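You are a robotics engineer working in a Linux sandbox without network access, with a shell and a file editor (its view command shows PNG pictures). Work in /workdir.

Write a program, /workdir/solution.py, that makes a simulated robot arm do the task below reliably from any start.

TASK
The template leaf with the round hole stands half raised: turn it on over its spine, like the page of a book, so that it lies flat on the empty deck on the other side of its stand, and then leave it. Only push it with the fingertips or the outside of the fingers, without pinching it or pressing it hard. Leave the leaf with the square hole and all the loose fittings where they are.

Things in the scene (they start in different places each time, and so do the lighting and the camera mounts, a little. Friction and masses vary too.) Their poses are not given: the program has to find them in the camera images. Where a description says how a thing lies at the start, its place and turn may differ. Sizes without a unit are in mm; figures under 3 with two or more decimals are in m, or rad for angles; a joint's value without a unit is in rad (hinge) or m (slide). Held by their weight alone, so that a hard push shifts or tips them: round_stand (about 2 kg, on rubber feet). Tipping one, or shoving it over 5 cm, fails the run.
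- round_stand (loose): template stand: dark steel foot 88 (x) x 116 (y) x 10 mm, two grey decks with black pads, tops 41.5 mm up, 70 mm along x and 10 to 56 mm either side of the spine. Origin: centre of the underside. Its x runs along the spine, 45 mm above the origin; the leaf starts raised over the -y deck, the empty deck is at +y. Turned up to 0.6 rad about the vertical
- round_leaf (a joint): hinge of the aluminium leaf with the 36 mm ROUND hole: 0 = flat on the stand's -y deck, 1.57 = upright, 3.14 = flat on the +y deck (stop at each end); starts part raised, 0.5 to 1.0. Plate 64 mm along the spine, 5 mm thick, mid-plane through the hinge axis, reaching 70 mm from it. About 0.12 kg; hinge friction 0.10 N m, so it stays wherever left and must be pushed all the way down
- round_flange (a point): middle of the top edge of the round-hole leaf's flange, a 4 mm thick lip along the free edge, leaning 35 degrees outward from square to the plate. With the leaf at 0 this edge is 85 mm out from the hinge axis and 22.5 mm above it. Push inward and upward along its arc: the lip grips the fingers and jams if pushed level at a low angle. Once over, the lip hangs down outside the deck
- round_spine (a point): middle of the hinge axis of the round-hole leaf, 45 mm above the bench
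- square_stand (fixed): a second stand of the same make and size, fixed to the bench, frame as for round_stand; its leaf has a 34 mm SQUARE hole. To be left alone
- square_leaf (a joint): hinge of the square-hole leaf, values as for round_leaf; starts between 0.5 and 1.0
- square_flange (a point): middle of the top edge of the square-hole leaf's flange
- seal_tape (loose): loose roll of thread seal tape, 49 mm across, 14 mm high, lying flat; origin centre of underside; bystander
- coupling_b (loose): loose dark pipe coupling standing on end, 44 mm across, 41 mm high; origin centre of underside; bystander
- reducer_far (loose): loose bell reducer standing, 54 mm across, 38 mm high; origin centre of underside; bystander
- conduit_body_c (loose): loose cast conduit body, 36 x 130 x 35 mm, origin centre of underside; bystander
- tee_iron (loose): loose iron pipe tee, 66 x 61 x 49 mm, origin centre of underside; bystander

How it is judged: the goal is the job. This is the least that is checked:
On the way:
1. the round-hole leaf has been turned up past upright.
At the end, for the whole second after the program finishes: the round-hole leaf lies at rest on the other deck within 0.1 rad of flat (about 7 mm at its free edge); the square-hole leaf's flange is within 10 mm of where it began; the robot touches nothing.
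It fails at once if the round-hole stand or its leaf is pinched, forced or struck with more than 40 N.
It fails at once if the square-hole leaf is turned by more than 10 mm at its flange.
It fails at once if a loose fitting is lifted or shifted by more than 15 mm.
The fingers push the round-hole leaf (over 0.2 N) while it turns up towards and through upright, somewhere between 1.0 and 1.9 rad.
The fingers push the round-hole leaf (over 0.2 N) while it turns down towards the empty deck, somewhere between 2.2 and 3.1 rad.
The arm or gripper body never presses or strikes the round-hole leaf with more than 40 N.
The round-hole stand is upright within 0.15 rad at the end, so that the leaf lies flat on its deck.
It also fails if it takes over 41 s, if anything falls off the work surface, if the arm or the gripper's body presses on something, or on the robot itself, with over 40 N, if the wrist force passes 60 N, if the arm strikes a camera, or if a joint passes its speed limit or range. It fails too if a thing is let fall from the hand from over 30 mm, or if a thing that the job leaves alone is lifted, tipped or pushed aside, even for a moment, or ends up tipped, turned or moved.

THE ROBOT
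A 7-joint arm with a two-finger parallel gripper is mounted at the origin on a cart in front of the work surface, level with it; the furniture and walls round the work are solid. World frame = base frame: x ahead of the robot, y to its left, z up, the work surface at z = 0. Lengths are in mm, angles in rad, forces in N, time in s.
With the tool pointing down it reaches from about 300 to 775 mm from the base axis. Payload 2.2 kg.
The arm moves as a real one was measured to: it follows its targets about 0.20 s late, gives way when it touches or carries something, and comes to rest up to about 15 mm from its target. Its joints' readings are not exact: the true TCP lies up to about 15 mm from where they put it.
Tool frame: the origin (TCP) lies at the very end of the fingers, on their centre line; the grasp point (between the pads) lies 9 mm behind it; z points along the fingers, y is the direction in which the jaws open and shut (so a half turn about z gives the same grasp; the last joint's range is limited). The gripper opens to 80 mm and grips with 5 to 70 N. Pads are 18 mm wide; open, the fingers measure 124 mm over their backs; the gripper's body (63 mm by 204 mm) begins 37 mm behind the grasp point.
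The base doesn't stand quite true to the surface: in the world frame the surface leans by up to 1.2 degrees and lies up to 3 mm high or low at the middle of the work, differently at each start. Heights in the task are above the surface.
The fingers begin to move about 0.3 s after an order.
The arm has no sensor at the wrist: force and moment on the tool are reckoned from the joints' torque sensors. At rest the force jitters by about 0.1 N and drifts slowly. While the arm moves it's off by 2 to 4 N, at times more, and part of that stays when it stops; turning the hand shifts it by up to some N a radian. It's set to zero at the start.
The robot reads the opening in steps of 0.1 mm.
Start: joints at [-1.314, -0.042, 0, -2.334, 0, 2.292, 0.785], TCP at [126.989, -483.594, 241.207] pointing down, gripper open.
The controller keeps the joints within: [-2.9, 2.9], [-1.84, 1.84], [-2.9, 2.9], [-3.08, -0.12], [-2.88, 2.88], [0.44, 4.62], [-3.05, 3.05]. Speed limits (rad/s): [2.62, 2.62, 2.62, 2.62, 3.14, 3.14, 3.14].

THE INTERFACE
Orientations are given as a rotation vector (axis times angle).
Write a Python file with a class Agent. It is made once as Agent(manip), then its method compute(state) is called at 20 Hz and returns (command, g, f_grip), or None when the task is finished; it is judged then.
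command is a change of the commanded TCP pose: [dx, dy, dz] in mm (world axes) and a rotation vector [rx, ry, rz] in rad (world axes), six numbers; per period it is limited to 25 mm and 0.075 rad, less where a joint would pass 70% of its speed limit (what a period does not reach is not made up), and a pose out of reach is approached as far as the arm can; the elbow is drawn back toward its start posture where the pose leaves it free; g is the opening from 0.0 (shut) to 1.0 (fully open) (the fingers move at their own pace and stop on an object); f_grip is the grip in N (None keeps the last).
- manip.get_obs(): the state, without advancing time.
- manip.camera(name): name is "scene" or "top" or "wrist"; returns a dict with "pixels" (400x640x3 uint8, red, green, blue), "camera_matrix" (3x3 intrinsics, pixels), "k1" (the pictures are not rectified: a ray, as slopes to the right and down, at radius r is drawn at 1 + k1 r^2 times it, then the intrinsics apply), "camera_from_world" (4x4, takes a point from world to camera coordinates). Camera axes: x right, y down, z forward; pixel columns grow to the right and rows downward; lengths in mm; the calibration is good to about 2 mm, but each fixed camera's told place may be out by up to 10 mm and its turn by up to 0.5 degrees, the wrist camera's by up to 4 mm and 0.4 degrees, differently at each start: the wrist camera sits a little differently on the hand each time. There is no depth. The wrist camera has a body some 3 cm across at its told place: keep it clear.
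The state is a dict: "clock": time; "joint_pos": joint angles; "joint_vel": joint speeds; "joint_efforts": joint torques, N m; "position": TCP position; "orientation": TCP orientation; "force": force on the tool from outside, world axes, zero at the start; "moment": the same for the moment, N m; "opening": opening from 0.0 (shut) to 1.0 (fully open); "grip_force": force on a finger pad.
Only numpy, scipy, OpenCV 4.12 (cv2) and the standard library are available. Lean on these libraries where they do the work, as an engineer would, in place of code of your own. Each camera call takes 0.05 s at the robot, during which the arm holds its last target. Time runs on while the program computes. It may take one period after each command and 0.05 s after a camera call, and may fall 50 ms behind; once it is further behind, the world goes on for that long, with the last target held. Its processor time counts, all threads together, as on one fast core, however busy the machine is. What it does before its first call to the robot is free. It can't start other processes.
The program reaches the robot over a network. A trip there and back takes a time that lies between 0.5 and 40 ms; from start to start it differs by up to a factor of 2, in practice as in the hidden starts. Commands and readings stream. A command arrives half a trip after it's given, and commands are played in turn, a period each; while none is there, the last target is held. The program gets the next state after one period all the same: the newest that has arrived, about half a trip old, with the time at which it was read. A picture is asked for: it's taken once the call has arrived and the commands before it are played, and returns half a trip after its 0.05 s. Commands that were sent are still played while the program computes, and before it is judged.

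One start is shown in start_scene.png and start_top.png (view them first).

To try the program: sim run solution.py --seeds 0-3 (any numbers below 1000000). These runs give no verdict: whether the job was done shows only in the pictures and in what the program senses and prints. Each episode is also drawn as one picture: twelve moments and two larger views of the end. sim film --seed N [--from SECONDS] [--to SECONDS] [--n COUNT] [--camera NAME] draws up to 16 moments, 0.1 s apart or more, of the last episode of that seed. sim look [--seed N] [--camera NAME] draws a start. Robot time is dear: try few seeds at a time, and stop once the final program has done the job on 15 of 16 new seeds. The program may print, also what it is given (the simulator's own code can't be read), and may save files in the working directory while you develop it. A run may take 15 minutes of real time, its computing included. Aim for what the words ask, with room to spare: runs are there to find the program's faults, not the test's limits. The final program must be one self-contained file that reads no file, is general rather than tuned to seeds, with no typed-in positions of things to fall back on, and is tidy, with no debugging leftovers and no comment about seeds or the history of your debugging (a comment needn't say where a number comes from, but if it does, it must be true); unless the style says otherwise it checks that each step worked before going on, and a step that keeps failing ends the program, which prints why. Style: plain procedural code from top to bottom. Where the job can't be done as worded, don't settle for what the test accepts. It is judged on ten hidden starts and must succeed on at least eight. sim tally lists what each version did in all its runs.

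View /workdir/start_scene.png

View /workdir/start_top.png

```bash
cd /workdir; ls -la; sim --help; sim run --help; sim look --help; sim film --help; python3 -V; nproc
```

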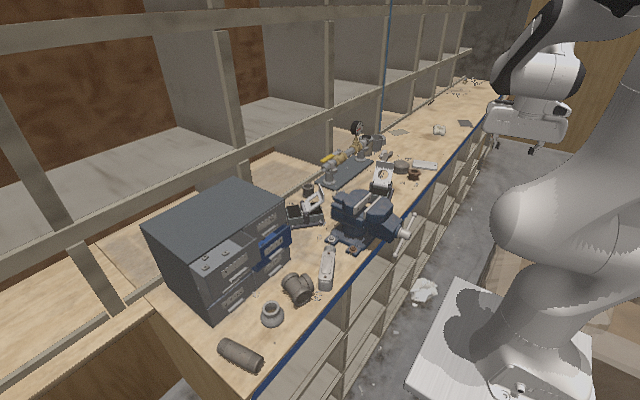

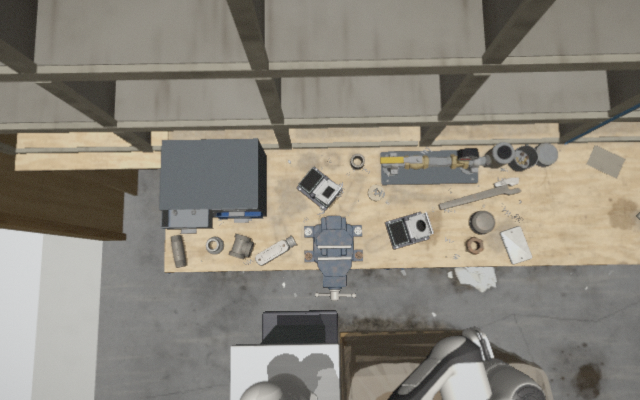

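```text
total 816
drwxr-xr-x  3 agent agent   4096 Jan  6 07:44 .
drwxr-xr-x 23 root  root    4096 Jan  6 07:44 ..
drwxr-xr-x  2 agent agent   4096 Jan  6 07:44 pics
-rw-r--r--  1 agent agent 456165 Jan  1  1970 start_scene.png
-rw-r--r--  1 agent agent 361516 Jan  1  1970 start_top.png
usage: sim [-h] {run,look,film,tally} ...

positional arguments:
  {run,look,film,tally}

options:
  -h, --help            show this help message and exit
usage: sim run [-h] [--seeds SEEDS] [--film] program

positional arguments:
  program

options:
  -h, --help     show this help message and exit
  --seeds SEEDS
  --film
usage: sim look [-h] [--seed SEED] [--camera CAMERA]

options:
  -h, --help       show this help message and exit
  --seed SEED
  --camera CAMERA
usage: sim film [-h] [--seed SEED] [--from START] [--to STOP] [--n N]
                [--camera CAMERA]

options:
  -h, --help       show this help message and exit
  --seed SEED
  --from START
  --to STOP
  --n N
  --camera CAMERA
Python 3.13.15
4
```

```bash
cd /workdir; for s in 0 1 2 3 4 5; do sim look --seed $s --camera top; done; sim look --seed 0 --camera wrist; sim look --seed 0; ls pics
```

```text
picture: /workdir/pics/look_1.png
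picture: /workdir/pics/look_2.png
picture: /workdir/pics/look_3.png
picture: /workdir/pics/look_4.png
picture: /workdir/pics/look_5.png
picture: /workdir/pics/look_6.png
picture: /workdir/pics/look_7.png
picture: /workdir/pics/look_8.png
look_1.png
look_2.png
look_3.png
look_4.png
look_5.png
look_6.png
look_7.png
look_8.png
```

```bash
cd /workdir; python3 -c "
import cv2,numpy as np
ims=[cv2.imread(f'pics/look_{i}.png') for i in range(1,9)]
print([i.shape for i in ims])
c=[cv2.resize(i[110:310,240:560],None,fx=2.5,fy=2.5,interpolation=cv2.INTER_CUBIC) for i in ims[:6]]
cv2.imwrite('m.png',np.vstack([np.hstack(c[i:i+2]) for i in (0,2,4)]))
cv2.imwrite('m2.png',np.hstack(ims[6:]))
"
```

View /workdir/m.png

View /workdir/m2.png

```text
[(400, 640, 3), (400, 640, 3), (400, 640, 3), (400, 640, 3), (400, 640, 3), (400, 640, 3), (400, 640, 3), (400, 640, 3)]
```

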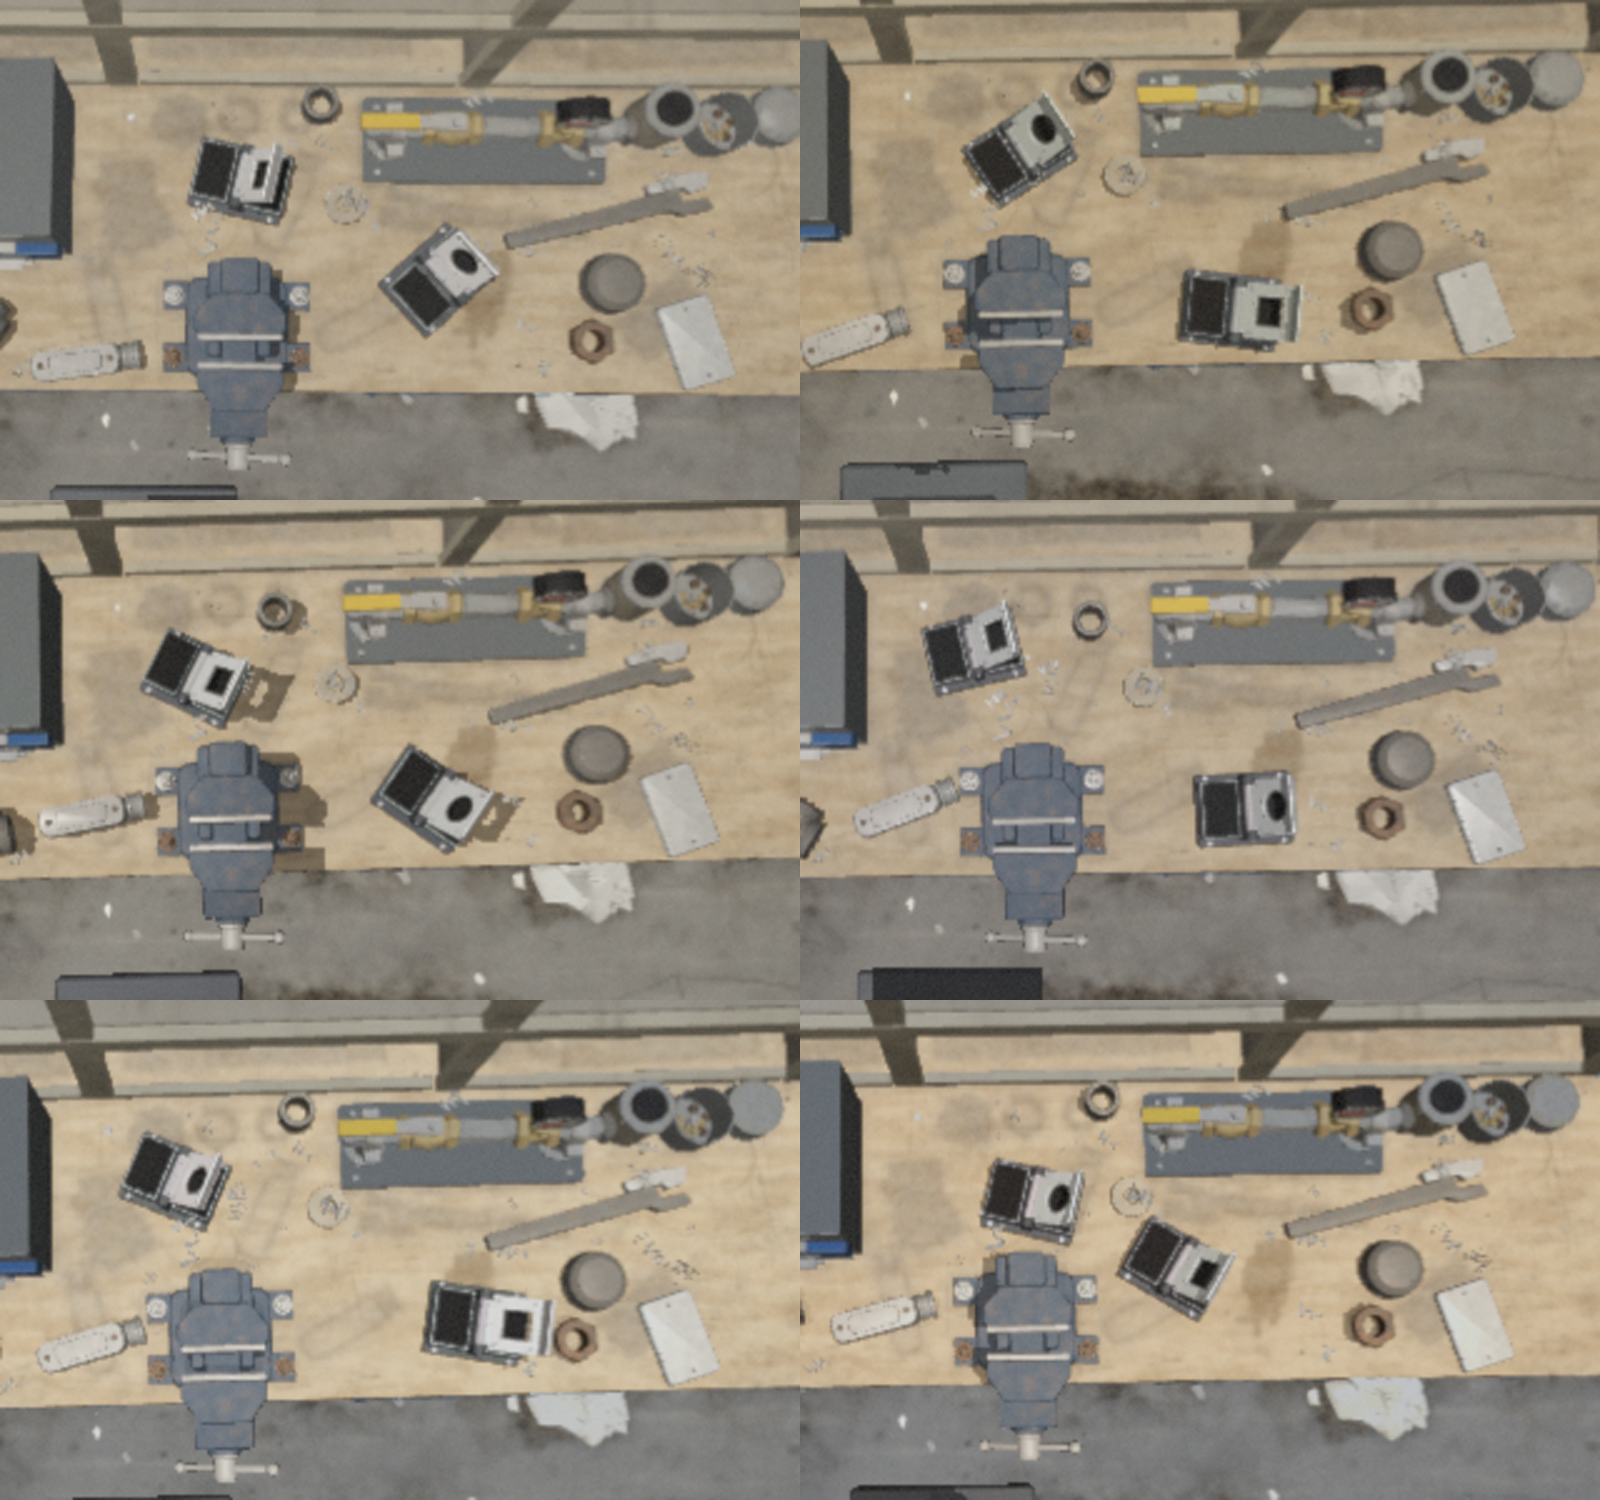

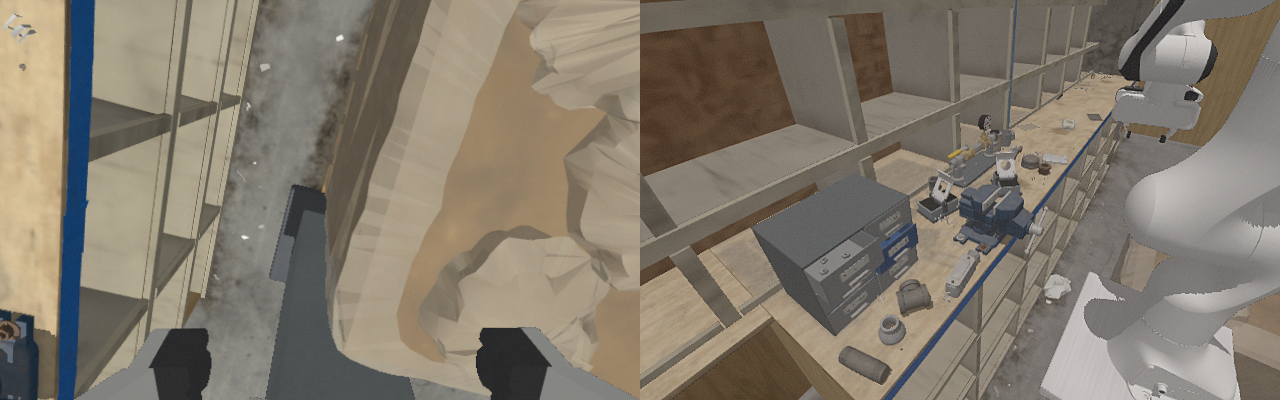

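```bash
cd /workdir; mkdir -p d; cat > p0.py <<'E'
import numpy as np, pickle
np.set_printoptions(precision=3,suppress=True)
class Agent:
    def __init__(s,m): s.m=m
    def compute(s,st):
        print(st)
        D={}
        for n in ('top','scene','wrist'):
            c=s.m.camera(n); D[n]=c
            print(n,c['camera_matrix'],c['k1'],np.linalg.inv(c['camera_from_world']),c.keys(),sep='\n')
        D['st']=st
        pickle.dump(D,open('d/p0.pkl','wb'))
        return None
E
sim run p0.py --seeds 0; ls d pics
```

```text
seed 0: ran (1.5 s)
  peaks (forces smoothed over 0.04 s; joint_speed as a share of its limit): {'wrist_N': 0.06, 'joint_speed': 0.0}
  printed:
    {'clock': 0.0, 'joint_pos': array([-1.314, -0.04 ,  0.   , -2.334, -0.   ,  2.292,  0.785]), 'joint_vel': array([-0.003, -0.002, -0.003, -0.   ,  0.002,  0.005,  0.001]), 'joint_efforts': array([ -0.076, -26.86 ,  -0.108,  21.081,   0.47 ,   2.361,   0.065]), 'position': array([ 126.935, -483.359,  240.142]), 'orientation': array([-2.486,  1.918,  0.003]), 'force': array([0., 0., 0.]), 'moment': array([-0.004, -0.003, -0.007]), 'grip_force': 0.0, 'opening': 1.0001118012422359}
    top
    [[463.3     0.    321.531]
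     [  0.    463.3   200.352]
     [  0.      0.      1.   ]]
    0.02024631698086531
    [[  -0.      -0.993    0.119  402.267]
     [  -1.       0.001    0.009 -124.171]
     [  -0.009   -0.119   -0.993 1410.179]
     [   0.       0.       0.       1.   ]]
    dict_keys(['pixels', 'camera_matrix', 'k1', 'camera_from_world'])
    scene
    [[290.857   0.    318.675]
     [  0.    290.857 195.107]
     [  0.      0.      1.   ]]
    -0.04501590658171356
    [[ -0.824  -0.306   0.478 124.49 ]
     [ -0.566   0.484  -0.667 411.727]
     [ -0.027  -0.82   -0.572 577.255]
     [  0.      0.      0.      1.   ]]
    dict_keys(['pixels', 'camera_matrix', 'k1', 'camera_from_world'])
    wrist
    [[372.521   0.    315.85 ]
     [  0.    372.521 208.112]
     [  0.      0.      1.   ]]
    0.02771807404796936
    [[  -0.967   -0.238   -0.089  153.259]
     [  -0.254    0.907    0.336 -554.642]
     [   0.001    0.348   -0.938  331.383]
     [   0.       0.       0.       1.   ]]
    dict_keys(['pixels', 'camera_matrix', 'k1', 'camera_from_world'])
1 run
d:
p0.pkl

pics:
look_1.png
look_2.png
look_3.png
look_4.png
look_5.png
look_6.png
look_7.png
look_8.png
```

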